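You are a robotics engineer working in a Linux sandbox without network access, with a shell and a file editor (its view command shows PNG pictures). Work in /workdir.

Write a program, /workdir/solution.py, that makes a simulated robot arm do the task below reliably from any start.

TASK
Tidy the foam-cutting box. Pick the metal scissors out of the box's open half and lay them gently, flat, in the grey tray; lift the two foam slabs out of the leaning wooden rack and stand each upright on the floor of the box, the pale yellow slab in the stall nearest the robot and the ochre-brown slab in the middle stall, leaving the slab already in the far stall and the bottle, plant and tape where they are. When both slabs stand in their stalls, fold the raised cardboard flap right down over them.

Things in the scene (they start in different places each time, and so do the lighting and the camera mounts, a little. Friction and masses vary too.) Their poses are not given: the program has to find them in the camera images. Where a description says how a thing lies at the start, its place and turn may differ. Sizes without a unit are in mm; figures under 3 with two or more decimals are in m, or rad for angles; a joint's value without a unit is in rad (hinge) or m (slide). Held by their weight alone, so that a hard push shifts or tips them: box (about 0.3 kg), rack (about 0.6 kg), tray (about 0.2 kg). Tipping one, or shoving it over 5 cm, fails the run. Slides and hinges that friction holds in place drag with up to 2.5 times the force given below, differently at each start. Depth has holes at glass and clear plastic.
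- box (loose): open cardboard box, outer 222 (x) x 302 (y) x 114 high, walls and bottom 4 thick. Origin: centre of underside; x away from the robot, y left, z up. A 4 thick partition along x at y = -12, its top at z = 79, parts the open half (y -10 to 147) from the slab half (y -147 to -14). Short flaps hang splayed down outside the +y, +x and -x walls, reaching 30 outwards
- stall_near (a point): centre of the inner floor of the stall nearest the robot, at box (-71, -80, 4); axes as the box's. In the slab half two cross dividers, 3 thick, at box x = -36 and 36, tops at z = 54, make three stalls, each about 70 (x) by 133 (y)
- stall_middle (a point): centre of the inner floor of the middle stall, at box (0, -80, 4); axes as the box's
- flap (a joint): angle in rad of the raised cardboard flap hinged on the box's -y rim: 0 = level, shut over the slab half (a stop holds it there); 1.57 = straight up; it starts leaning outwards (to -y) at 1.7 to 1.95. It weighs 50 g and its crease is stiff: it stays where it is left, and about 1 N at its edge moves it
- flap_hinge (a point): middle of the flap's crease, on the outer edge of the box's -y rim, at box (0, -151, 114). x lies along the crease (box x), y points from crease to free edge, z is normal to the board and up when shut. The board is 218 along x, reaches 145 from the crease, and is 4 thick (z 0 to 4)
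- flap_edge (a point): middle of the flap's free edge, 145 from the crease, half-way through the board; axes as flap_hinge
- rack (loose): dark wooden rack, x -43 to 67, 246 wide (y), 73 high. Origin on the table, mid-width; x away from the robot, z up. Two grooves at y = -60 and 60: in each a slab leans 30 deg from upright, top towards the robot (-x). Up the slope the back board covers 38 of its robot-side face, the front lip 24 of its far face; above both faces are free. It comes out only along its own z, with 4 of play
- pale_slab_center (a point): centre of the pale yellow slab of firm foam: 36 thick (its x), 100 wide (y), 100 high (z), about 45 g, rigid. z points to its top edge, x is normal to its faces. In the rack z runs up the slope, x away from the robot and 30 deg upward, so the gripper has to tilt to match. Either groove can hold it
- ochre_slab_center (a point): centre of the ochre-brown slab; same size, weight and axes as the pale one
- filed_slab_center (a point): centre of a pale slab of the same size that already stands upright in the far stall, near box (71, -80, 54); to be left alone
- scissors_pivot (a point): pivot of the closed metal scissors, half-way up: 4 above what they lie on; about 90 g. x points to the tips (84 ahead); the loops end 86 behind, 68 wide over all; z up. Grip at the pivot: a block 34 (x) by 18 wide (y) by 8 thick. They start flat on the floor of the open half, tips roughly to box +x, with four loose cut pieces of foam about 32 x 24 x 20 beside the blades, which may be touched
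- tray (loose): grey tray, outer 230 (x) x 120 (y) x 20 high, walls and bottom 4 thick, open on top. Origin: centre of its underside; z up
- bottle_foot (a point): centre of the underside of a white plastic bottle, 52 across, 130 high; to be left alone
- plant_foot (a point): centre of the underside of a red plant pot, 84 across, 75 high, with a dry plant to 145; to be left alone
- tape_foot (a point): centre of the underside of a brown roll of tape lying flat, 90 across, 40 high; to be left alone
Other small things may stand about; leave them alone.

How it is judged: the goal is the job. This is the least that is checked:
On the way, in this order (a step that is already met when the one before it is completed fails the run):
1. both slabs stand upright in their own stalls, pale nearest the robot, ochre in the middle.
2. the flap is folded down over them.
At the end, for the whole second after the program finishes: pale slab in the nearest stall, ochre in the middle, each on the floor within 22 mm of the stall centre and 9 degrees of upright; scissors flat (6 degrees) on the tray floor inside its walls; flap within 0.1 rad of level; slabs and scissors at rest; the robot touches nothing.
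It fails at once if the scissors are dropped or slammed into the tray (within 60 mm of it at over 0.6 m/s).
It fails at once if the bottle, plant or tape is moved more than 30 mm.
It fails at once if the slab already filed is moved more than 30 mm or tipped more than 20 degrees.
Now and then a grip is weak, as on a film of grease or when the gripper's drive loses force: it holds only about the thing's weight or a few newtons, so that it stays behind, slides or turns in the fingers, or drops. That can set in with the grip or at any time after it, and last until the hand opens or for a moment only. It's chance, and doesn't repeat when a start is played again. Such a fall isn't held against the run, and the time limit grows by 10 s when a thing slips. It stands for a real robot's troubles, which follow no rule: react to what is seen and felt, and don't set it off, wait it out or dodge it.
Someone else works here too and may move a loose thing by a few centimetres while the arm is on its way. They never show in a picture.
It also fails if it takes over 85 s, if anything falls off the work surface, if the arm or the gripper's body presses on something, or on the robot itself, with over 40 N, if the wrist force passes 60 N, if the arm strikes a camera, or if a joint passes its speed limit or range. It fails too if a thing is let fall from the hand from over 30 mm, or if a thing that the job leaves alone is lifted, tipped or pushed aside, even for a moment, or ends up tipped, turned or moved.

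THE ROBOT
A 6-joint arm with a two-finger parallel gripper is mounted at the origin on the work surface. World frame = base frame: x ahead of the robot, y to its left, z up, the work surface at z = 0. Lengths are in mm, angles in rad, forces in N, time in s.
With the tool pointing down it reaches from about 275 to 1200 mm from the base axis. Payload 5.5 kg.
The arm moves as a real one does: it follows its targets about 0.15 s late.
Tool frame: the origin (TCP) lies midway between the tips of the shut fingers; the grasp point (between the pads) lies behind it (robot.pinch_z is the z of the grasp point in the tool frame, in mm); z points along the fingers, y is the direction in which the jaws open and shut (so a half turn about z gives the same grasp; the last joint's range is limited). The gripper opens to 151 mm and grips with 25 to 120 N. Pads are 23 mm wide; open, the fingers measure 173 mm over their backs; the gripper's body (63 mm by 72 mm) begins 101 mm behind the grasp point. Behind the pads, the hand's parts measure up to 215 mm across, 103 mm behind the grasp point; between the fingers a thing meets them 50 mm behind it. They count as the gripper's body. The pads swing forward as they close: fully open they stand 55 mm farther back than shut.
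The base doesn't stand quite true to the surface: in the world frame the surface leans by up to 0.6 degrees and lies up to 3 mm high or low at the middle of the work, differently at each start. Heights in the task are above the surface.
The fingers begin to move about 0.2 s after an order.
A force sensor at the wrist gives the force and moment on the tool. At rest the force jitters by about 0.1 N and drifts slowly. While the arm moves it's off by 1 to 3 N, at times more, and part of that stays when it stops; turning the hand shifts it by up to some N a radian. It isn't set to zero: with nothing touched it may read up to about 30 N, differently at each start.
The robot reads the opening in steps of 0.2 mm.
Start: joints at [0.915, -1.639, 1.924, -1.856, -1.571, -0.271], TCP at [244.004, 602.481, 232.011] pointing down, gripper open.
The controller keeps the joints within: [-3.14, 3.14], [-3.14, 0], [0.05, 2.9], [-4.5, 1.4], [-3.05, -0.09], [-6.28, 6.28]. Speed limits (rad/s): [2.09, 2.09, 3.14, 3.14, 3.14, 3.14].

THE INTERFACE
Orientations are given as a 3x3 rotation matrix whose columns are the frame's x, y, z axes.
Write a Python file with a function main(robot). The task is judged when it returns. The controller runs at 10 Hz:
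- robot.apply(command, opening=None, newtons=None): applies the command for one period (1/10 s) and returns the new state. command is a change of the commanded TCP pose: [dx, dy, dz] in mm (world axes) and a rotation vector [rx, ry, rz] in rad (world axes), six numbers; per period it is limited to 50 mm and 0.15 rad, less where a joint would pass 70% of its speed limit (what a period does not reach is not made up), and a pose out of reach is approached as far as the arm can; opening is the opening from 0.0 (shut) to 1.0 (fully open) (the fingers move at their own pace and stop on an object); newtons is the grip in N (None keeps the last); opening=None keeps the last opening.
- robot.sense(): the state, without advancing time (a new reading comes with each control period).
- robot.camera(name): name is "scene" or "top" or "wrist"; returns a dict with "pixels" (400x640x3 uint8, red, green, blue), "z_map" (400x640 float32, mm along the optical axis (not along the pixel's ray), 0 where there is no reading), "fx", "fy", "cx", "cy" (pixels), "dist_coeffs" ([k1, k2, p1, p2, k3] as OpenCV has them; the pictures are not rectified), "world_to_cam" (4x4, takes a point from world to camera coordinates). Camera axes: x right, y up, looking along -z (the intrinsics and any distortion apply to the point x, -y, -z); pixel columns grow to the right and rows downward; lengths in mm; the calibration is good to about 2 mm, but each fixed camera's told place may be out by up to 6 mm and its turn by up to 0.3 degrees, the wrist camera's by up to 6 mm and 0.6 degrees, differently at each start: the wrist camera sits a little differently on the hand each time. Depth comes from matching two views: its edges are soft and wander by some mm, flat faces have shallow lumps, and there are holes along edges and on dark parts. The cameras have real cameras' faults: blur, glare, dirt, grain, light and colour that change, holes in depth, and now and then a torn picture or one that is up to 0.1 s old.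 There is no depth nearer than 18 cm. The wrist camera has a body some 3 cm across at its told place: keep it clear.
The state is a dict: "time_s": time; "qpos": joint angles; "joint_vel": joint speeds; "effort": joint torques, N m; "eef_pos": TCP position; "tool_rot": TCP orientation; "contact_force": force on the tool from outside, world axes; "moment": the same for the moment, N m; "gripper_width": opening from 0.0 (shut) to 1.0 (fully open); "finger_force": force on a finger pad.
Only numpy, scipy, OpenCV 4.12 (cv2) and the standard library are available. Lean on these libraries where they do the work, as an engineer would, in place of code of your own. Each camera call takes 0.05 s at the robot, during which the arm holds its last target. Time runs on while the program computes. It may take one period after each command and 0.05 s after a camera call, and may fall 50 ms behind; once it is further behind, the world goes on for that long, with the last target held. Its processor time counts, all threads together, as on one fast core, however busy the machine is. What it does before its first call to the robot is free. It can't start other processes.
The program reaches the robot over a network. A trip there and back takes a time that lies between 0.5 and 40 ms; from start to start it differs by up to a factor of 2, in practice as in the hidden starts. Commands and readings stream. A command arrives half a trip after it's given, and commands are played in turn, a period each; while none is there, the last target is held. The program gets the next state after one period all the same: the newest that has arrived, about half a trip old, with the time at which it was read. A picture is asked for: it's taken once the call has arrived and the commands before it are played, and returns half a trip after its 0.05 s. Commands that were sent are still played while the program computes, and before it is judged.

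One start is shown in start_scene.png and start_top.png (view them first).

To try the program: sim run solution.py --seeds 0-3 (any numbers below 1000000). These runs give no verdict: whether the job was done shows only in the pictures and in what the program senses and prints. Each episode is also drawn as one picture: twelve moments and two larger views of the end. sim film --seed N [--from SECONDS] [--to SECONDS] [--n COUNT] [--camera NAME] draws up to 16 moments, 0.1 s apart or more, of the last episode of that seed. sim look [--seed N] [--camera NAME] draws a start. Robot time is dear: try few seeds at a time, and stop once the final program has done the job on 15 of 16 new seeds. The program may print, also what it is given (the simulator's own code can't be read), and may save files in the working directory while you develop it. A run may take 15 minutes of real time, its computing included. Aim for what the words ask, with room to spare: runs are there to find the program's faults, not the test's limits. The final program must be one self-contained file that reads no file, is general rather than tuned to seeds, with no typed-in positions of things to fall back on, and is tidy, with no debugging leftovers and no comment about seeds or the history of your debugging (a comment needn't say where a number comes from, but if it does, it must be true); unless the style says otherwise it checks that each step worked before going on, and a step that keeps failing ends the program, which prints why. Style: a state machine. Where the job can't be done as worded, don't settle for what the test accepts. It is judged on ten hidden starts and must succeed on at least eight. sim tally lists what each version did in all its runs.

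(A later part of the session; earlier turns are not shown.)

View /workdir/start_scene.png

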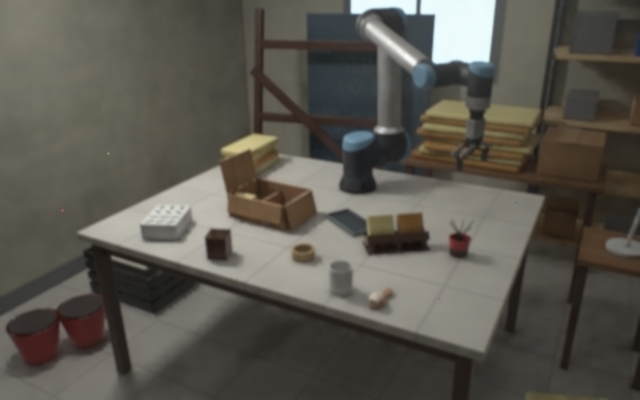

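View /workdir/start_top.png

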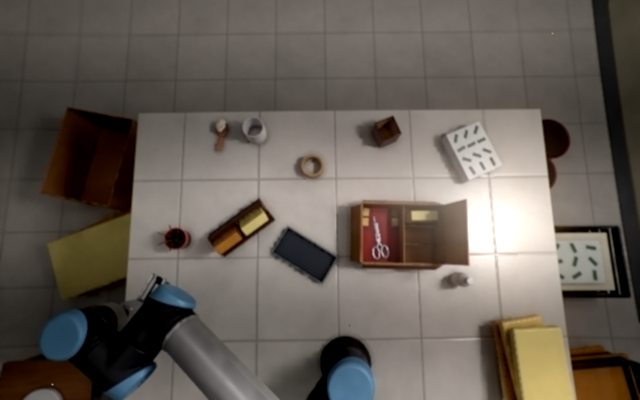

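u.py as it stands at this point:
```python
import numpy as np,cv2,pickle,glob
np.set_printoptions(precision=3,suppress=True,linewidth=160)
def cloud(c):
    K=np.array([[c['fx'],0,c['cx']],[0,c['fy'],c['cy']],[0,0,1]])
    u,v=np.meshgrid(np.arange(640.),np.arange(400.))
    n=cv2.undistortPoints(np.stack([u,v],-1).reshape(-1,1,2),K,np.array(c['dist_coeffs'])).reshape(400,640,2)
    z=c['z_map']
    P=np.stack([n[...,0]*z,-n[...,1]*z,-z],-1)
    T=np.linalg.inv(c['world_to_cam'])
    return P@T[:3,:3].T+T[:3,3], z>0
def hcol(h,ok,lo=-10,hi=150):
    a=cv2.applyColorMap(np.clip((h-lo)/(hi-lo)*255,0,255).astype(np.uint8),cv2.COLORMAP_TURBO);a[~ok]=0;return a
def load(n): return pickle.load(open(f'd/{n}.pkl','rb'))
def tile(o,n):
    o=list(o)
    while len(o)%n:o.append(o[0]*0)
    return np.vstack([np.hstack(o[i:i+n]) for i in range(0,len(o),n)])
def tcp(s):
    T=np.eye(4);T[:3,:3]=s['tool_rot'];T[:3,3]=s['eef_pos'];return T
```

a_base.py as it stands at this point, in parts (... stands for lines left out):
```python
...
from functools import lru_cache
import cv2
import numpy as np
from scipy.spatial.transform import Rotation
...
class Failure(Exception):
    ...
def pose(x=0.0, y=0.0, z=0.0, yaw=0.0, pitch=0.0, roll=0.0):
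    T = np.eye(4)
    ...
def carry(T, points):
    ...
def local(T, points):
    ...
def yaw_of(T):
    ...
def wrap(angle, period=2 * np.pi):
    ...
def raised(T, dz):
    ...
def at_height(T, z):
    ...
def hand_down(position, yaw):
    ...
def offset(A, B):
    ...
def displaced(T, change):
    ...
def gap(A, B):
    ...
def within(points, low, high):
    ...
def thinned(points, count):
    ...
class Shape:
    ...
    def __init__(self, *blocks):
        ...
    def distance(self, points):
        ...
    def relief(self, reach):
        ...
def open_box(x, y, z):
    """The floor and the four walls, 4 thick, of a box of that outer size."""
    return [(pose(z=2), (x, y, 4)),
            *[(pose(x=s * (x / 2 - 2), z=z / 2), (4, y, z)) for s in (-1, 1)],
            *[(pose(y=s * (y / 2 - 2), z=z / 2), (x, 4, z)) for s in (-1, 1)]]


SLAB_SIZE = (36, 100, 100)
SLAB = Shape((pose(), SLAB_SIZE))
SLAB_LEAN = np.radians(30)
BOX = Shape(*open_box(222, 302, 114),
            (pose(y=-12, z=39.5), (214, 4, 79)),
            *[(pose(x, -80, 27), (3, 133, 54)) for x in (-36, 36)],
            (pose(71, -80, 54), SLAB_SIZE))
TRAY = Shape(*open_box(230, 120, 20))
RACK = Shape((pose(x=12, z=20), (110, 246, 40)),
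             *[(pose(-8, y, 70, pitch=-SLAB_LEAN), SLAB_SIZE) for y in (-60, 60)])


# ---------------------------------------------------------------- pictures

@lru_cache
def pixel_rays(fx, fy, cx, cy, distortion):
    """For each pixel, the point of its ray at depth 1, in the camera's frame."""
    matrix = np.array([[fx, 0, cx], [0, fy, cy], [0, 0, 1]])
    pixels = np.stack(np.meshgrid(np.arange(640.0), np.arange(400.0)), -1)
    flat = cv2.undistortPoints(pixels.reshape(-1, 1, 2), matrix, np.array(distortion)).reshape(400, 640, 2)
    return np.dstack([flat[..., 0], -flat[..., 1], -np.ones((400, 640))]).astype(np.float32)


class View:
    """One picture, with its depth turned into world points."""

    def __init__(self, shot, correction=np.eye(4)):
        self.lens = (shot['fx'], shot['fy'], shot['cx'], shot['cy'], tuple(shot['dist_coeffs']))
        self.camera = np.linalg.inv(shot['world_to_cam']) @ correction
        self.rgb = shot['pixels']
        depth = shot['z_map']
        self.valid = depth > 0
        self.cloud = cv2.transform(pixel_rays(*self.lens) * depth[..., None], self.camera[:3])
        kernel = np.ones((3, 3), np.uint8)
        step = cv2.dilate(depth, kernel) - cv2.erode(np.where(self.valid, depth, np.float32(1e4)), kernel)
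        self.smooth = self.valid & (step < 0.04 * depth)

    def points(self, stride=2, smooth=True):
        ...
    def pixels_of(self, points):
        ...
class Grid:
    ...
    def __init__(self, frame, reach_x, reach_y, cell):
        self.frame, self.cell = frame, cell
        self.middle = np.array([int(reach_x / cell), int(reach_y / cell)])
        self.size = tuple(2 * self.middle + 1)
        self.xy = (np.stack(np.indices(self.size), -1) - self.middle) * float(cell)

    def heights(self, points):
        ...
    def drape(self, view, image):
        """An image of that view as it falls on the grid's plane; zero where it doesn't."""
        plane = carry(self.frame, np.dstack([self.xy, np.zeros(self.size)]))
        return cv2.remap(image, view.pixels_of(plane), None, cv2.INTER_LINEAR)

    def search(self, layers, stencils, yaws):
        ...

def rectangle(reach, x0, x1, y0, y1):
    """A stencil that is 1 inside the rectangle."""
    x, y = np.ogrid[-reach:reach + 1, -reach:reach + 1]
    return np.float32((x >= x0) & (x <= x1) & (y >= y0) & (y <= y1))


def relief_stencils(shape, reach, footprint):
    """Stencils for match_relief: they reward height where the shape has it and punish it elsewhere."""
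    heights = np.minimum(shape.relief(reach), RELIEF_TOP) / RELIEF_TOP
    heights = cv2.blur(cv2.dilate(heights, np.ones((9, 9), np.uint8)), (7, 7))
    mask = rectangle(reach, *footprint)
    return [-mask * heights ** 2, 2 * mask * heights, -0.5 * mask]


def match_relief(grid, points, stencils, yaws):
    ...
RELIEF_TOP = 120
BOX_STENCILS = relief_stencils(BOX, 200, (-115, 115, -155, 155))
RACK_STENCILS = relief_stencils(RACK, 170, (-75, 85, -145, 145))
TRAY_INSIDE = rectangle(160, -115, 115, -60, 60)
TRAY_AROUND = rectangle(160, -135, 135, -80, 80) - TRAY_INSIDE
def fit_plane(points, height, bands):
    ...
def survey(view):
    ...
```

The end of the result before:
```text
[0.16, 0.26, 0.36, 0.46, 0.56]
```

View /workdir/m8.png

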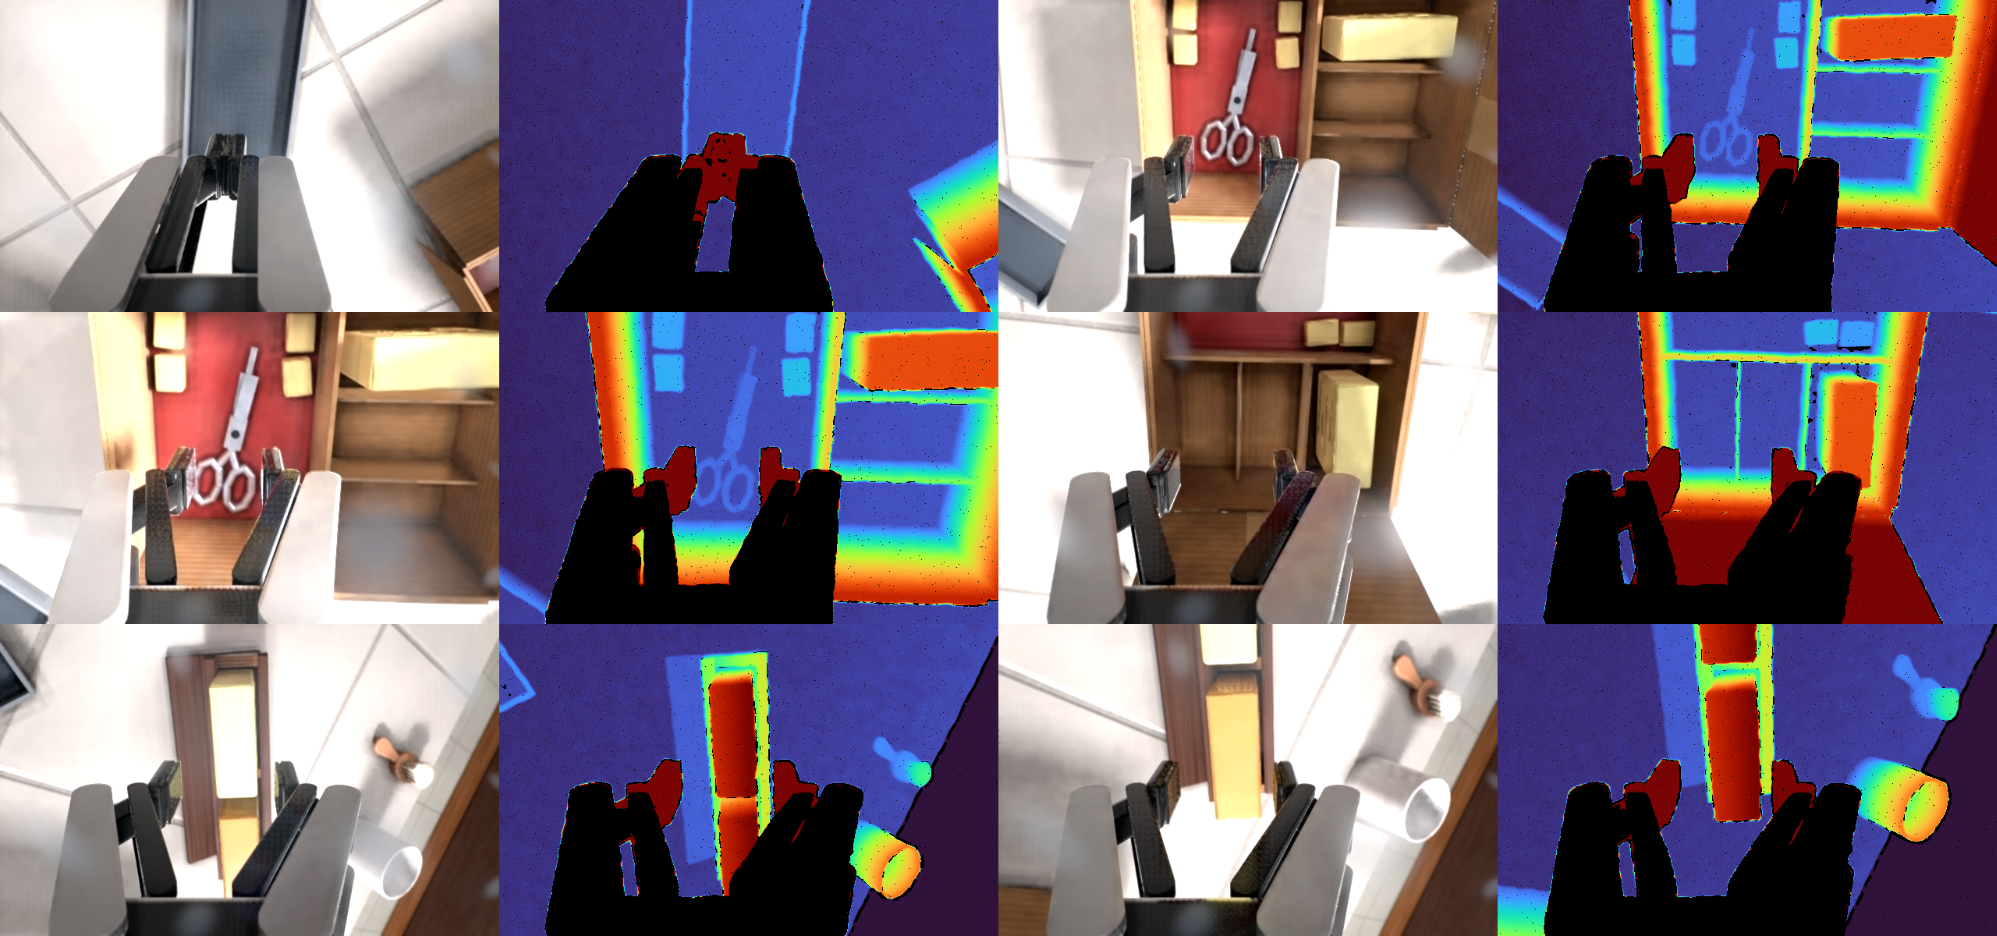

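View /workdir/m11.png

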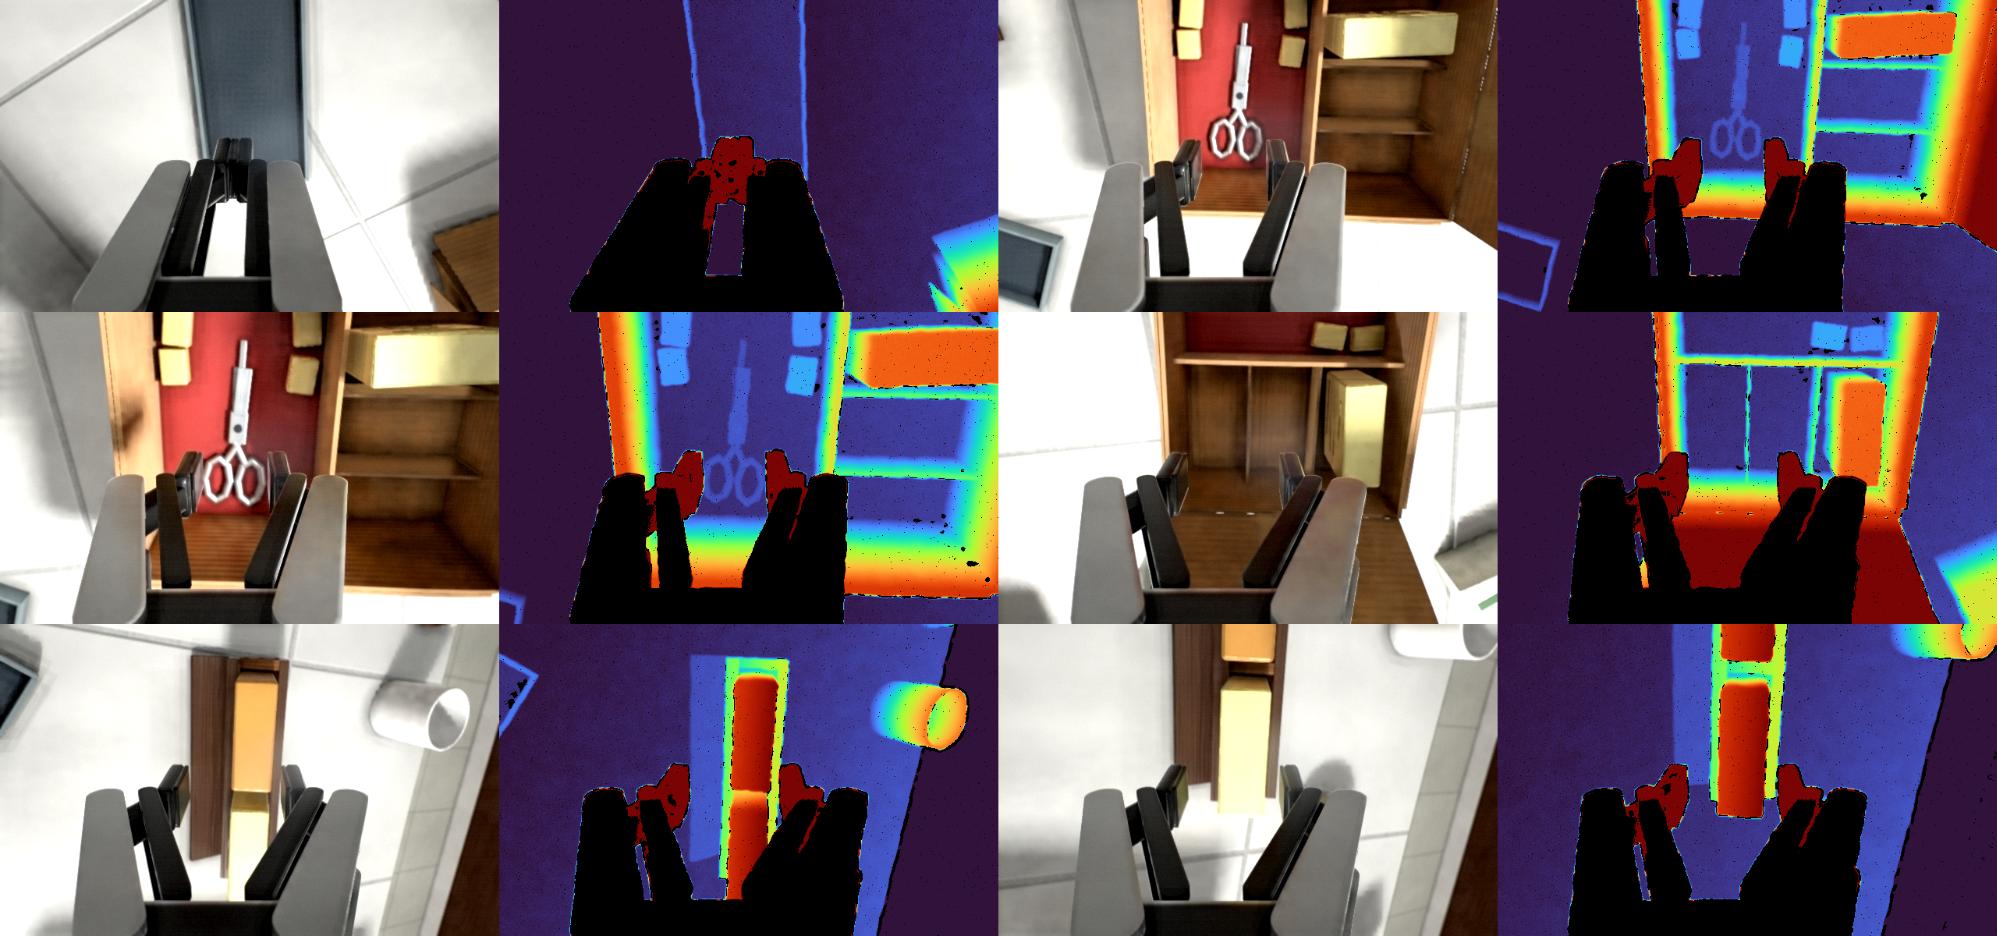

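```bash
cd /workdir; cat > t2.py <<'E'
from u import *
from a_base import *
o=[]
for s in (8,9,10,11):
  sh,st=load(f'v_{s}')
  for k in (1,2):
    n,c,S=sh[k];v=View(c);p,_=v.points(1);q=local(tcp(S),p);q=q[within(q,(-60,-70,-90),(60,70,25))]
    for a,b,cc in((1,2,0),(0,2,1)):
        im=np.full((400,480,3),255,np.uint8)
        for g in range(-60,61,10):
            cv2.line(im,(240+g*4,0),(240+g*4,400),(0,0,0) if g==0 else (220,)*3);cv2.line(im,(0,80-g*4),(480,80-g*4),(0,0,0) if g==0 else (220,)*3)
        col=hcol(q[:,cc][None],np.ones((1,len(q)),bool),-25,25)[0]
        for x,y,cl in zip(q[:,a],q[:,b],col): cv2.circle(im,(int(240+4*x),int(80-4*y)),1,cl.tolist(),-1)
        o.append(im)
  for k in range(1,7):
    n,c,S=sh[k];v=View(c);p,_=v.points(2)
    pl=fit_plane(p,0,(15,3,2));print(s,k,np.degrees(pl[:2]),round(pl@[*S['eef_pos'][:2],1],1),round(pl@[500,0,1],1),S['joint_vel'])
cv2.imwrite('m.png',tile(o,4))
o=[]
for s in (8,9,10,11):
  sh,st=load(f'v_{s}')
  n,c,S=sh[3];v=View(c);p,_=v.points(1)
  g=Grid(tcp(S)@pose(-10,0,145,roll=np.pi),110,70,1);h,ok=g.heights(p);h-=np.median(h[ok&(h<20)])
  o+=[cv2.resize(x,None,fx=3,fy=3,interpolation=0) for x in(hcol(h,ok,-2,10),g.drape(v,v.rgb)[...,::-1])]
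cv2.imwrite('m2.png',tile(o,4))
E
python3 t2.py
```

View /workdir/m.png

View /workdir/m2.png

```text
8 1 [ 0.405 -0.296] 1.1 4.3 [-0.003 -0.004 -0.     0.001  0.001  0.002]
8 2 [ 0.887 -0.952] 3.9 3.6 [-0.005  0.004 -0.007 -0.001  0.001  0.009]
8 3 [ 0.326 -1.319] 4.1 4.2 [-0.001  0.005  0.005 -0.011 -0.001  0.002]
8 4 [ 0.353 -0.321] 1.3 0.7 [-0.    -0.001 -0.002 -0.004  0.    -0.006]
8 5 [ 0.515 -0.003] 1.0 1.0 [-0.003  0.003 -0.002 -0.003 -0.003  0.005]
8 6 [ 0.504 -0.083] 0.8 0.5 [-0.008  0.001  0.001 -0.003  0.004 -0.01 ]
9 1 [ 0.264 -0.07 ] 1.9 2.5 [-0.002  0.002  0.     0.     0.002 -0.   ]
9 2 [ 0.905 -0.777] 5.1 3.0 [-0.005  0.005 -0.007  0.    -0.002  0.007]
9 3 [ 0.103 -1.26 ] 4.9 3.7 [-0.002  0.007  0.003 -0.01   0.001 -0.   ]
9 4 [-0.084 -0.08 ] 3.1 2.9 [ 0.    -0.001  0.001 -0.003 -0.001 -0.005]
9 5 [ 0.119 -0.546] 4.4 8.3 [ 0.004 -0.001 -0.001 -0.003 -0.004  0.002]
9 6 [-0.255  0.075] 3.8 3.7 [-0.01   0.003  0.002 -0.002  0.005 -0.012]
10 1 [-0.29   0.197] 0.2 -0.9 [-0.004 -0.004 -0.    -0.001  0.    -0.004]
10 2 [ 0.714 -0.23 ] 1.6 -0.4 [-0.004  0.004 -0.006 -0.002  0.001  0.011]
10 3 [ 0.057 -0.54 ] 1.4 0.0 [ 0.     0.005  0.003 -0.011 -0.001 -0.002]
10 4 [-0.452  0.03 ] -1.5 -1.0 [-0.002 -0.003  0.     0.005 -0.003 -0.005]
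10 5 [-0.404 -0.297] 0.1 1.5 [ 0.002  0.002 -0.001 -0.006 -0.001  0.004]
10 6 [-0.28  -0.299] -1.7 -0.6 [-0.008  0.007  0.    -0.003  0.002 -0.008]
11 1 [ 0.978 -0.587] -6.3 -0.6 [-0.003 -0.003  0.003  0.001 -0.001 -0.005]
11 2 [ 0.947 -1.424] -0.9 -4.7 [ 0.001  0.001 -0.003 -0.002 -0.002  0.002]
11 3 [ 0.394 -1.72 ] -0.7 -5.0 [ 0.001  0.003  0.002 -0.01  -0.    -0.001]
11 4 [ 0.894 -0.594] -3.4 -5.4 [ 0.003 -0.003 -0.001 -0.     0.    -0.005]
11 5 [ 1.136 -0.375] -2.4 -1.1 [ 0.002  0.002 -0.002 -0.007  0.001  0.004]
11 6 [ 1.103 -0.49 ] -2.1 -1.9 [-0.014  0.001  0.002 -0.004  0.008 -0.008]
```

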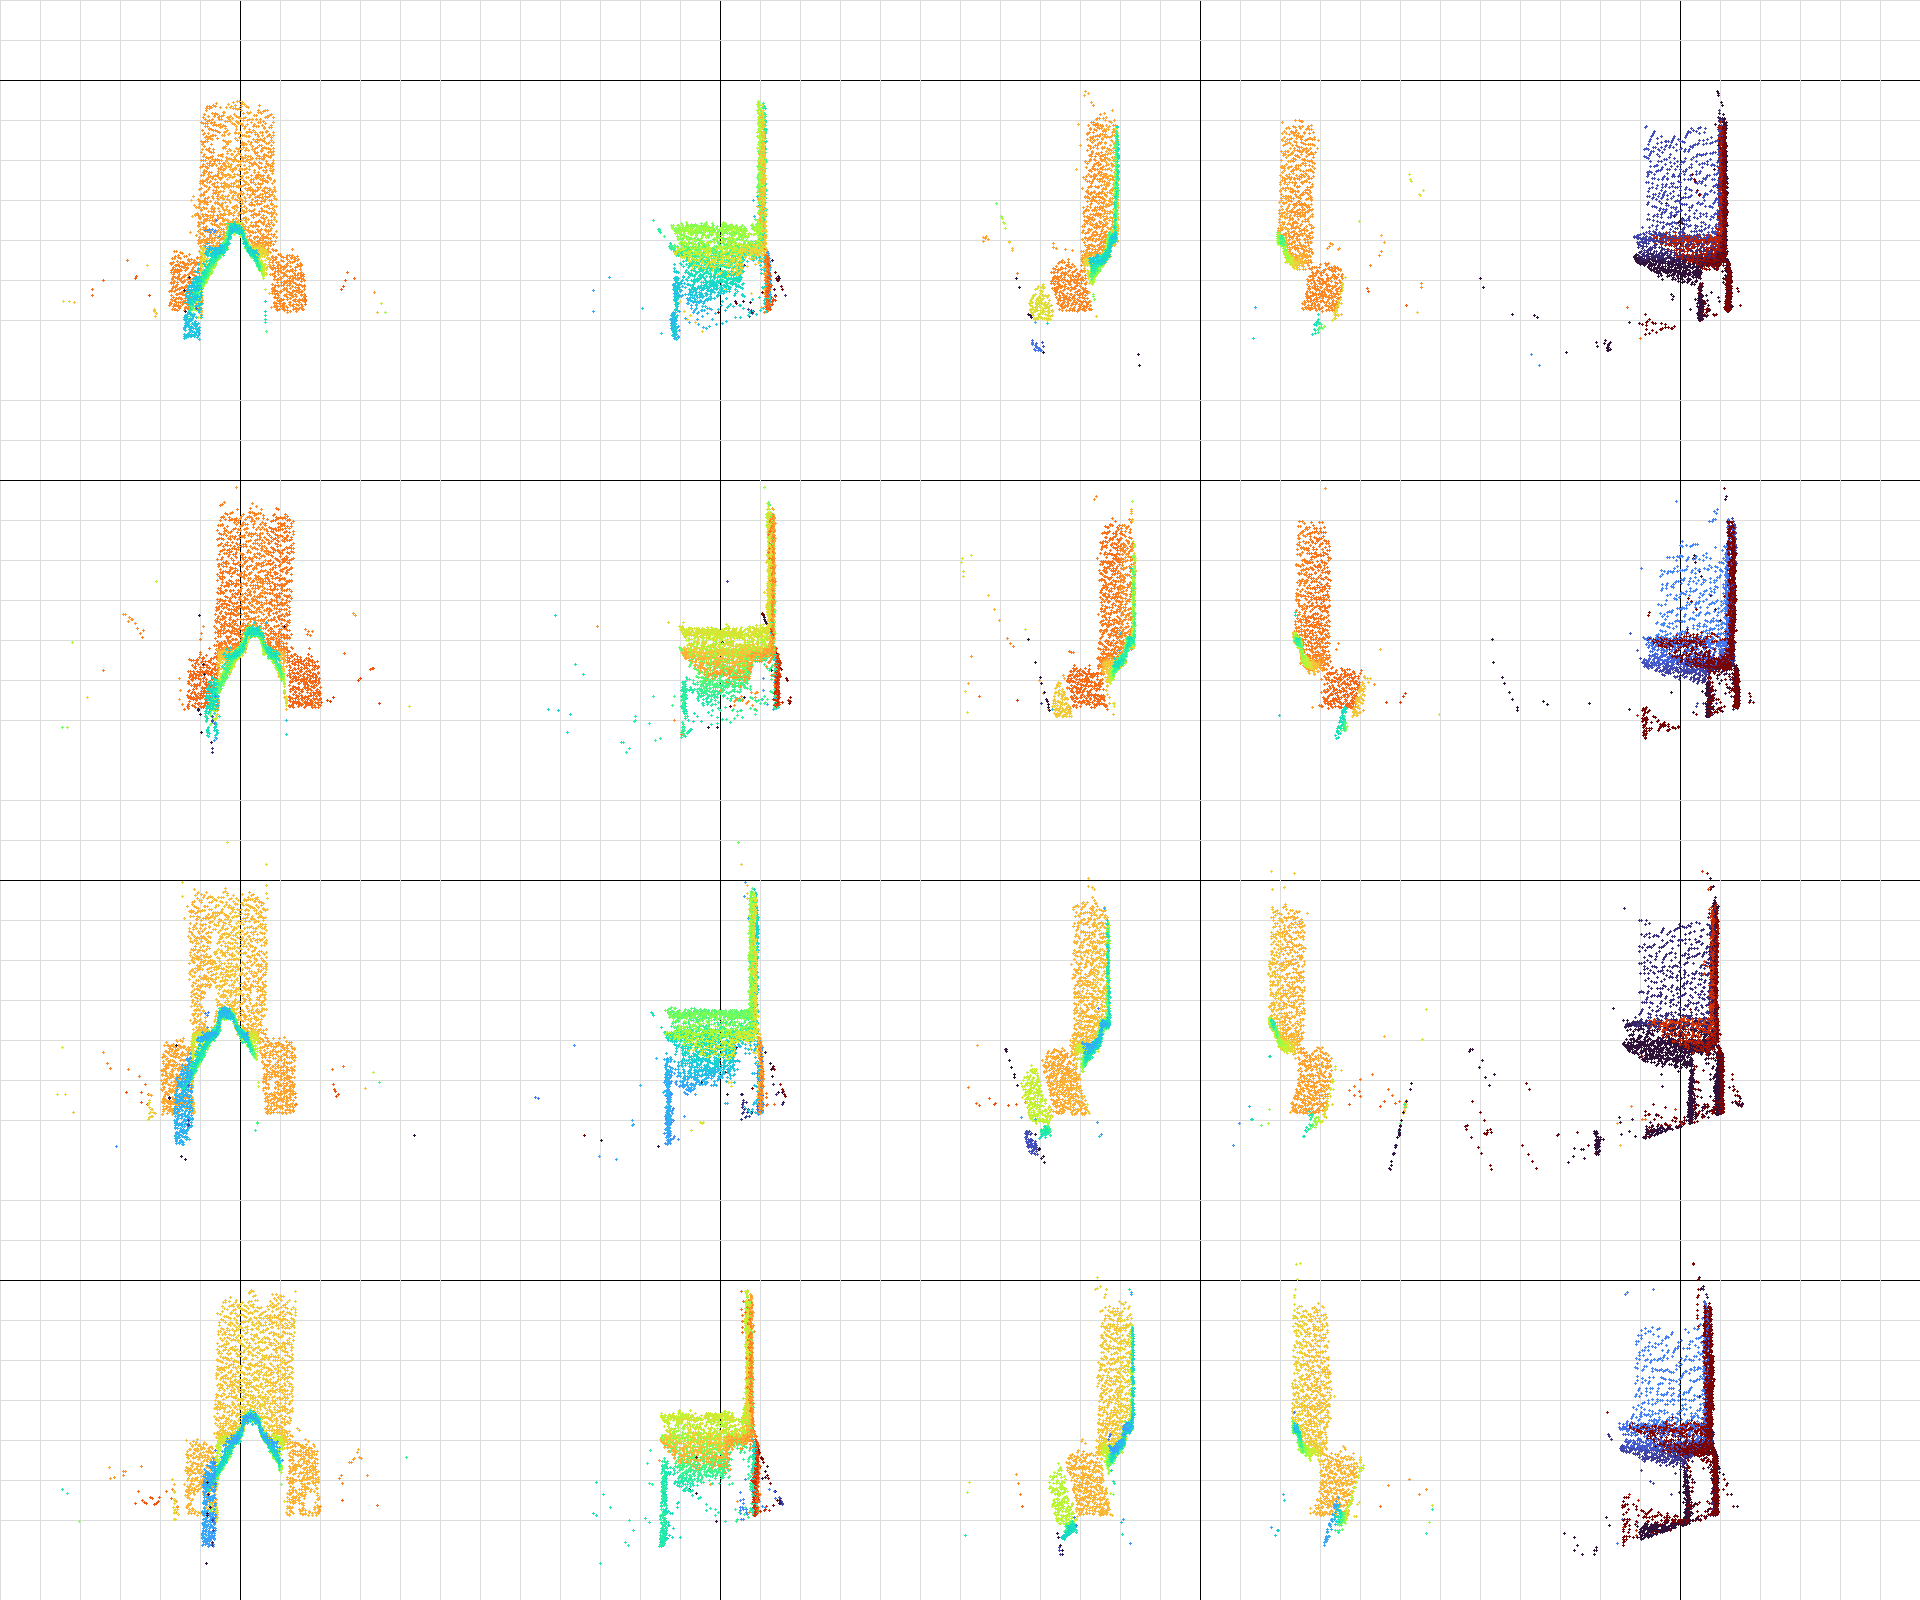

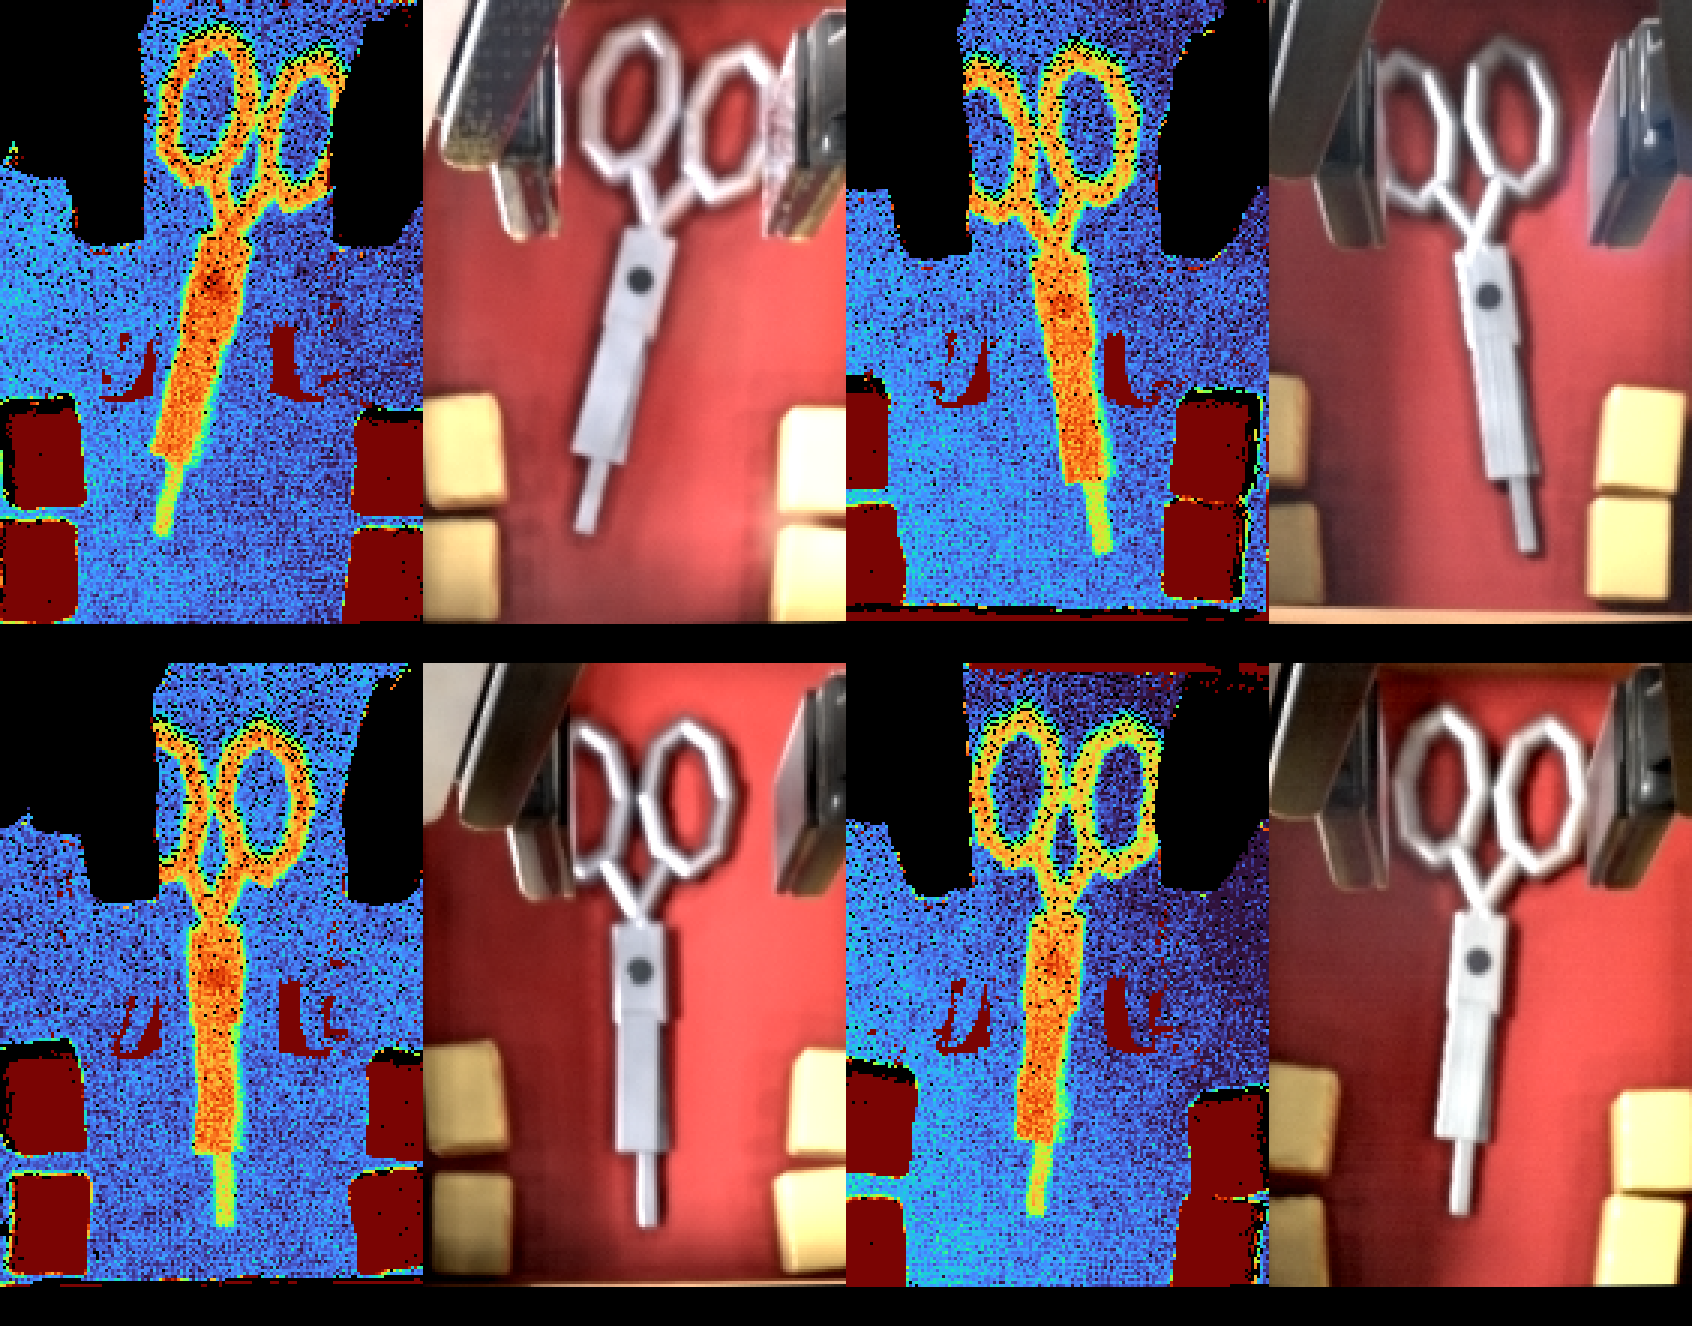

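```bash
cd /workdir; python3 - <<'E'
s=open('a_base.py').read()
a=s.index('SLAB_SIZE = (');b=s.index('# ---------------------------------------------------------------- pictures')
s=s[:a]+'''def bar(start, end):
    """A piece of the scissors' handles, between two points in their plane."""
    (x, y), (dx, dy) = np.add(start, end) / 2, np.subtract(end, start)
    return pose(x, y, yaw=np.arctan2(dy, dx)), (np.hypot(dx, dy) + 2, 6, 7)


def handle(side):
    ring = [(-60 + 23 * np.cos(a), side * (17 + 14 * np.sin(a))) for a in np.linspace(0, 2 * np.pi, 9)]
    return [bar((-17, 0), (-39, side * 11))] + [bar(a, b) for a, b in zip(ring, ring[1:])]


SLAB_SIZE = (36, 100, 100)
SLAB = Shape((pose(), SLAB_SIZE))
STALLS = {'pale': pose(-71, -80, 54), 'ochre': pose(0, -80, 54)}
HINGE = pose(0, -151, 114)
FLAP_REACH = 145
BOX = Shape(*open_box(222, 302, 114),
            (pose(y=-12, z=39.5), (214, 4, 79)),
            *[(pose(x, -80, 27), (3, 133, 54)) for x in (-36, 36)])
TRAY = Shape(*open_box(230, 120, 20))
GROOVES = [pose(-8, y, 70, pitch=-np.radians(30)) for y in (-60, 60)]
RACK = Shape((pose(x=25, z=30), (65, 246, 60)), *[(groove, SLAB_SIZE) for groove in GROOVES])
SCISSORS = Shape((pose(), (34, 18, 8)), (pose(x=38.5), (43, 16, 8)), (pose(x=72, z=-1), (24, 7, 6)),
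                 *handle(1), *handle(-1))


'''+s[b:]
s=s[:s.index('def relief_stencils')]
s=s.replace("def __init__(self, shot, correction=np.eye(4)):","def __init__(self, shot, camera=None):").replace("self.camera = np.linalg.inv(shot['world_to_cam']) @ correction","self.camera = np.linalg.inv(shot['world_to_cam']) if camera is None else camera")
open('a_base.py','w').write(s)
E
cat > a_find.py <<'E'
class Pattern:
    """The relief of a shape, to be searched for in a map of heights."""

    def __init__(self, shape, top, spread, footprint):
        reach = int(np.hypot(np.abs(footprint[:2]).max(), np.abs(footprint[2:]).max())) + 4
        heights = np.minimum(shape.relief(reach) / top, 1)
        heights = cv2.blur(cv2.dilate(heights, np.ones((spread, spread), np.uint8)), (spread, spread))
        mask = rectangle(reach, *footprint)
        self.stencils = [-mask * heights ** 2, 2 * mask * heights, -0.5 * mask]
        self.full_score = 0.5 * (mask * heights ** 2).sum()

    def match(self, grid, heights, seen, degrees):
        """Best pose, and a score near 1 if all of the shape is seen there; heights run from 0 to 1."""
        heights = np.clip(heights, 0, 1) * seen
        found, score = grid.search([seen, heights, heights ** 2], self.stencils, np.radians(degrees))
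        return found, score / self.full_score


TALL = 120
BOX_PATTERN = Pattern(BOX, TALL, 9, (-115, 115, -155, 155))
RACK_PATTERN = Pattern(RACK, TALL, 7, (-75, 85, -145, 145))
TRAY_PATTERN = Pattern(TRAY, 20, 3, (-125, 125, -70, 70))
SCISSORS_PATTERN = Pattern(SCISSORS, 2, 1, (-92, 92, -38, 38))
TRAY_INSIDE = rectangle(160, -115, 115, -60, 60)
TRAY_AROUND = rectangle(160, -135, 135, -80, 80) - TRAY_INSIDE
WORK_AREA = Grid(pose(x=650), 450, 700, 8)


# ---------------------------------------------------------------- finding the things

def fit(shape, points, start, freedom, bands=(12, 8, 5, 4, 3, 3)):
    """Move the shape onto the points; returns its pose and which points lie on it.

    freedom says how far it may be from the start along and about its own axes.
    """
    T, total = start, np.zeros(6)
    stiffness = 4 / np.square(freedom)
    sample = thinned(points, 1200)
    for band in np.repeat(bands, 2):
        inner = local(T, sample)
        distance, normal = shape.distance(inner)
        weight = np.maximum(1 - (distance / band) ** 2, 0) ** 2
        slope = np.hstack([normal, np.cross(inner, normal)])
        change = np.linalg.solve(slope.T * weight @ slope + np.diag(stiffness),
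                                 slope.T @ (weight * distance) - stiffness * total)
        total += change
        T = T @ displaced(np.eye(4), change)
    return T, np.abs(shape.distance(local(T, points))[0]) < 2.5


def level(T):
    return pose(*T[:3, 3], yaw=yaw_of(T))


def ridges(grid, points, width):
    """What stands out from its surroundings and is narrower than width: heights, ground, seen cells."""
    heights, seen = grid.heights(points)
    kernel = np.ones((int(width / grid.cell) | 1,) * 2, np.uint8)
    share = cv2.blur(np.float32(seen), (3, 3))
    mean = np.where(share > 0.3, cv2.blur(np.float32(heights), (3, 3)) / np.maximum(share, 0.1), 1e3)
    ground = cv2.dilate(cv2.erode(np.float32(mean), kernel), kernel)
    return np.where(seen, heights - ground, 0), ground, seen


def above_surface(view):
    """Points of a fixed camera over the work area, heights taken from the surface, and their colours."""
    points, colours = view.points(1, smooth=False)
    keep = within(local(WORK_AREA.frame, points), (-450, -700, -40), (450, 700, 300))
    points, colours = points[keep], colours[keep]
    design = np.column_stack([points[:, :2], np.ones(len(points))])
    plane = np.zeros(3)
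    for band in (25, 12, 8):
        near = np.flatnonzero(np.abs(points[:, 2] - design @ plane) < band)[::10]
        plane = np.linalg.lstsq(design[near], points[near, 2], rcond=None)[0]
    points[:, 2] -= design @ plane
    return points, colours


def survey(view):
    """Rough poses of the box, the rack and the tray from the top camera; None if one is missing."""
    grid = WORK_AREA
    heights, seen = grid.heights(above_surface(view)[0])
    box, box_score = BOX_PATTERN.match(grid, heights / TALL, seen, range(-36, 37, 6))
    by_box = within(local(box, grid.places), (-145, -230, -1), (145, 185, 1))
    rack, rack_score = RACK_PATTERN.match(grid, heights / TALL, seen & ~by_box, range(-70, 71, 10))
    tall = cv2.dilate(np.uint8(heights > 35), np.ones((3, 3), np.uint8)) > 0
    grey = np.log(grid.drape(view, cv2.cvtColor(view.rgb, cv2.COLOR_RGB2GRAY)) + 8.0)
    dark = np.clip(cv2.morphologyEx(grey, cv2.MORPH_BLACKHAT, np.ones((23, 23), np.uint8)), 0, 1)
    inside, around = TRAY_INSIDE / TRAY_INSIDE.sum(), TRAY_AROUND / TRAY_AROUND.sum()
    tray, tray_score = grid.search([dark * (seen & ~tall), tall | by_box], [inside - around, -inside],
                                   np.radians(range(-45, 135, 10)))
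    print('DBG survey', np.round([box_score, rack_score, tray_score], 2))
    return (box, rack, tray) if min(box_score, rack_score, tray_score) > 0.15 else None


def finger_offset(points):
    """How far the shut fingertips appear from where they are, given points in the tool's frame.

    The landmarks are the pads' side, which faces the camera, and the notch at their rear end.
    """
    side = points[within(points, (2, -22, -27), (22, 22, -12))]
    if len(side) < 100:
        return None
    x, y = np.median(side[:, 0]), np.percentile(side[:, 1], (3, 97)).mean()
    notch = points[within(points, (x - 18, y - 2, -48), (x - 4, y + 2, -24))]
    if len(notch) < 15:
        return None
    return np.array([x - 11, y, np.median(notch[:, 2]) + 34])


def find_box(points, guess):
    """The box, within some centimetres of the guess, or None."""
    grid = Grid(level(guess), 190, 230, 5)
    heights, seen = grid.heights(points)
    rough = BOX_PATTERN.match(grid, heights / TALL, seen, range(-16, 17, 4))[0]
    points = thinned(points[within(local(guess, points), (-190, -230, -10), (190, 230, 125))], 5000)
    results = []
    for start in (guess, rough):
        near = within(local(start, points), (-120, -160, -10), (120, 160, 125))
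        box = fit(BOX, points[near], start, (20, 20, 5, 0.003, 0.003, 0.2))[0]
        inner = local(box, points)
        distance, normal = BOX.distance(inner)
        walls = np.abs(normal[(np.abs(distance) < 2.5) & (inner[:, 2] > 12), :2]).sum(0)
        results.append((np.sqrt(walls.prod()), level(box)))
    support, box = max(results, key=lambda result: result[0])
    print('DBG box', [round(r[0]) for r in results], np.round(local(guess, box[:3, 3]), 1), round(np.degrees(yaw_of(box)), 1))
    return box if support > 60 else None


def flap_angle(points, box):
    """The flap's angle, from the points that lie over or beyond its crease; None if it isn't seen."""
    inner = local(box @ HINGE, points)
    radius = np.hypot(inner[:, 1], inner[:, 2])
    board = (np.abs(inner[:, 0]) < 100) & (inner[:, 2] > -3) & (radius > 30) & (radius < FLAP_REACH - 5)
    if board.sum() < 150:
        return None
    y, z, radius = inner[board, 1], inner[board, 2], radius[board]
    angle = np.median(np.arctan2(z, y))
    return angle if angle > 1.2 else angle - np.median(4 / radius)


def find_tray(points, guess):
    grid = Grid(level(guess), 200, 150, 3)
    relief, ground, seen = ridges(grid, points, 18)
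    low = seen & (relief + ground < 35)
    rough, score = TRAY_PATTERN.match(grid, relief / 12, low, range(-24, 25, 3))
    near = within(local(rough, points), (-120, -65, -8), (120, 65, 30))
    print('DBG tray', round(score, 2), np.round(local(guess, rough[:3, 3]), 1), round(np.degrees(yaw_of(rough)), 1))
    if score < 0.1 or near.sum() < 300:
        return None
    floor = points[within(local(rough, points), (-100, -45, -8), (100, 45, 15))]
    return at_height(rough, np.median(floor[:, 2]) - 4)


def find_scissors(points, around, reach, degrees):
    """Scissors that lie about flat within reach of a pose, turned from it by one of the angles."""
    grid = Grid(level(around), reach + 90, reach + 90, 2)
    relief, ground, seen = ridges(grid, points, 30)
    rough, score = SCISSORS_PATTERN.match(grid, relief / 6, seen & (relief < 13), degrees)
    print('DBG scissors', round(score, 2))
    if score < 0.25:
        return None
    pivot = np.linalg.norm(grid.places[..., :2] - rough[:2, 3], axis=2) < 25
    rough = raised(rough, np.median(ground[pivot & seen]) + 4.5)
    metal = points[within(local(rough, points), (-92, -40, -1), (90, 40, 10))]
    return fit(SCISSORS, metal, rough, (3, 3, 3, 0.03, 0.03, 0.05), bands=(4, 3, 3))[0]


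def find_slab(points, guess, reach):
    """The slab whose top face is about parallel to that of the guess and within reach of it, or None."""
    top = guess @ pose(z=50)
    grid = Grid(top, reach + 20, reach + 50, 2)
    heights, seen = grid.heights(points)
    face = rectangle(68, -18, 18, -50, 50)
    rim = rectangle(68, -26, 26, -58, 58) - face
    nearby = within(grid.xy, (-reach - 20, -reach - 50), (reach + 20, reach + 50))
    high = seen & nearby & (np.abs(heights) < 8 + reach / 2)
    rough, score = grid.search([high, seen & ~high], [face - rim, -face], np.radians(range(-20, 21, 4)))
    on_top = points[within(local(rough, points), (-14, -45, -8 - reach / 2), (14, 45, 8 + reach / 2))]
    if score < 0.35 * face.sum() or len(on_top) < 100:
        print('DBG no slab', score / face.sum())
        return None
    rough = rough @ pose(z=np.median(local(rough, on_top)[:, 2]) - 50)
    upper = points[within(local(rough, points), (-26, -58, 5), (26, 58, 65))]
    slab, hits = fit(SLAB, upper, rough, (5, 5, 5, 0.1, 0.1, 0.1), bands=(6, 4, 3))
    print('DBG slab', round(score / face.sum(), 2), hits.mean().round(2), np.round(offset(np.eye(4), np.linalg.inv(guess) @ slab) * [1, 1, 1, 57, 57, 57], 1))
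    return slab if hits.mean() > 0.6 else None


def paleness(view, slab):
    """Green and blue against red on a slab's top face: the higher, the paler."""
    points, colours = view.points()
    face = colours[within(local(slab, points), (-14, -45, 42), (14, 45, 58))]
    if len(face) < 20:
        return None
    red, green, blue = np.median(face, axis=0)
    return (2 * green + blue) / (3 * red + 1)
E
python3 - <<'E'
s=open('/workdir/a_base.py').read()
s=s.replace("* float(cell)\n","* float(cell)\n        self.places = carry(frame, np.dstack([self.xy, np.zeros(self.size)]))\n")
s=s.replace("""        plane = carry(self.frame, np.dstack([self.xy, np.zeros(self.size)]))
        return cv2.remap(image, view.pixels_of(plane),""","""        return cv2.remap(image, view.pixels_of(self.places),""")
open('/workdir/a_base.py','w').write(s)
E
cat a_base.py a_find.py > lib.py
cat > t3.py <<'E'
from u import *
from lib import *
import time
for i in range(16): survey(View(load(f'top{i}')[0]))
for s in (8,9,10,11):
  sh,st=load(f'v_{s}');print('==',s)
  box,rack,tray=survey(View(sh[0][1]))
  n,c,S=sh[1]; mount=np.linalg.inv(tcp(S))@np.linalg.inv(c['world_to_cam'])
  off=finger_offset(View(c,mount).points(1)[0]);print(off)
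  mount=pose(*-off)@mount
  def pts(k,stride=2):
    n,c,S=sh[k];v=View(c,tcp(S)@mount);p=v.points(stride)[0];return v,p[local(tcp(S),p)[:,2]>8]
  t=time.process_time()
  find_tray(pts(1)[1],tray)
  for k in (2,3,4): box=find_box(pts(k)[1],box);print(flap_angle(pts(k)[1],box))
  for k in (2,3):
    sc=find_scissors(pts(k,1)[1],box@pose(0,68,4),40,range(-40,41,4));print(offset(np.eye(4),np.linalg.inv(box)@sc)*[1,1,1,57,57,57])
  for k in (5,6):
    v,p=pts(k)
    for g in GROOVES:
      sl=find_slab(p,rack@g,25)
      if sl is not None: print(sl[:3,3],np.degrees(np.arccos(sl[2,2])).round(1),paleness(v,sl))
  print(time.process_time()-t)
E
python3 t3.py
```

```text
DBG survey [0.42 0.8  0.63]
DBG survey [0.53 0.81 0.67]
DBG survey [0.55 0.77 0.58]
DBG survey [0.52 0.8  0.65]
DBG survey [0.44 0.87 0.6 ]
DBG survey [0.5  0.82 0.74]
DBG survey [0.4  0.81 0.48]
DBG survey [0.6  0.76 0.53]
DBG survey [0.33 0.78 0.63]
DBG survey [0.5  0.79 0.75]
DBG survey [0.6  0.81 0.66]
DBG survey [0.52 0.78 0.64]
DBG survey [0.53 0.83 0.7 ]
DBG survey [0.36 0.84 0.66]
DBG survey [0.5  0.75 0.64]
DBG survey [0.57 0.83 0.73]
== 8
DBG survey [0.33 0.78 0.63]
[-0.328 -0.585 -3.381]
DBG tray 0.05 [ 3. -6.  0.] 55.0
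DBG box [1031, 1019] [ 3.4 -1.1  1.9] 4.8
1.744119403150044
DBG box [1034, 70] [-0.2  0.6  0.6] 4.8
None
DBG box [837, 837] [ 2.3 -1.6 -0.9] 4.8
1.7465269167447883
DBG scissors 0.49
[ -9.781  66.75    3.712  -0.968   0.363 -12.2  ]
DBG scissors 0.5
[ -9.742  67.635   3.882  -0.871   0.273 -12.313]
DBG slab 0.46 0.78 [ 6.6 34.   5.6  1.2 -0.3  4.9]
[610.616 350.938  78.11 ] 30.2 0.839425587467363
DBG slab 0.89 1.0 [ 3.4  0.1  7.3  0.9 -0.4  2.9]
[564.422 423.728  77.99 ] 30.4 0.9934725848563969
DBG slab 0.88 1.0 [ 7.4  2.2  4.5  0.9 -0.4  4.4]
[627.565 323.964  77.615] 30.4 0.8133159268929504
DBG no slab 0.22802255
3.38873242
== 9
DBG survey [0.5  0.79 0.75]
[ 1.942  3.934 -4.309]
DBG tray 0.01 [-3.  6.  0.] 65.0
DBG box [1012, 1031] [-3.1 -5.3  1.6] 5.5
None
DBG box [934, 67] [ 0.7 -0.1  1. ] 4.8
None
DBG box [841, 841] [-4.4 -0.3 -0. ] 4.9
1.9164613902922456
DBG scissors 0.4
[ 7.711 75.906  3.073 -0.422  0.059  8.89 ]
DBG scissors 0.42
[ 6.491 76.471  2.847 -0.604 -0.058  9.185]
DBG slab 0.72 1.0 [-2.7 -1.8  9.   0.7 -0.2  3.2]
[588.044 331.079  76.438] 30.2 0.8485639686684073
DBG slab 0.88 1.0 [-6.6  0.6 10.9  1.  -0.1  1. ]
[523.095 434.877  76.141] 30.1 0.9516971279373369
DBG slab 0.88 1.0 [-4.7 -2.4  9.1  0.8  0.3 -0. ]
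[586.81  329.624  75.476] 29.7 0.7663185378590078
DBG no slab 0.10429547
3.582085724999999
== 10
DBG survey [0.6  0.81 0.66]
[-2.444 -2.877  0.343]
DBG tray 0.01 [-15.  -6.   0.] 58.0
DBG box [1003, 1020] [ 2.7 -2.4  1. ] -5.1
1.9353848688260624
DBG box [1032, 70] [-0.6  0.9  1.7] -5.1
None
DBG box [823, 866] [-1.3 -2.4 -0.4] -5.1
1.9297190025626096
DBG scissors 0.48
[ 8.522 67.673  4.074 -0.153  0.37   0.636]
DBG scissors 0.49
[ 8.136 67.685  4.189  0.181  0.2    0.65 ]
DBG slab 0.47 0.79 [ 2.4 35.2  9.1  2.   0.3  6.1]
[608.646 197.105  79.061] 29.6 0.9960835509138382
DBG slab 0.86 1.0 [-3.4  1.5 12.2  1.9  0.3  3.7]
[572.944 275.944  78.824] 29.7 0.7036553524804178
DBG slab 0.89 1.0 [3.6 3.4 7.7 1.9 0.6 2.3]
[621.183 167.85   78.481] 29.5 0.9347258485639687
DBG no slab 0.18529582
3.5563472760000003
== 11
DBG survey [0.52 0.78 0.64]
[-3.596  3.799 -0.781]
DBG tray 0.04 [ 3. -9.  0.] 65.0
DBG box [1001, 1000] [10.3 -3.   0.9] -7.1
1.8743907419748405
DBG box [990, 72] [-0.5  1.4  0.1] -7.1
None
DBG box [858, 858] [ 1.8 -0.9 -1.1] -7.1
1.9009200836390683
DBG scissors 0.52
[-6.738 68.361  3.379 -0.89  -0.265 -3.823]
DBG scissors 0.41
[-7.64  70.254  3.574 -0.63  -0.293 -3.58 ]
DBG slab 0.61 0.99 [ 8.  -2.6  3.4 -1.9 -1.  -2.3]
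[634.205 201.849  76.922] 31.0 0.9699738903394256
DBG slab 0.87 1.0 [13.4 -5.4 -0.7 -2.1 -1.1 -2.9]
[620.386 318.44   76.061] 31.1 0.664490861618799
DBG slab 0.87 1.0 [ 4.6 -2.7  3.  -2.2 -1.1 -3.7]
[631.451 201.256  74.866] 31.1 0.9373368146214099
DBG no slab 0.22122036
3.378919241000002
```

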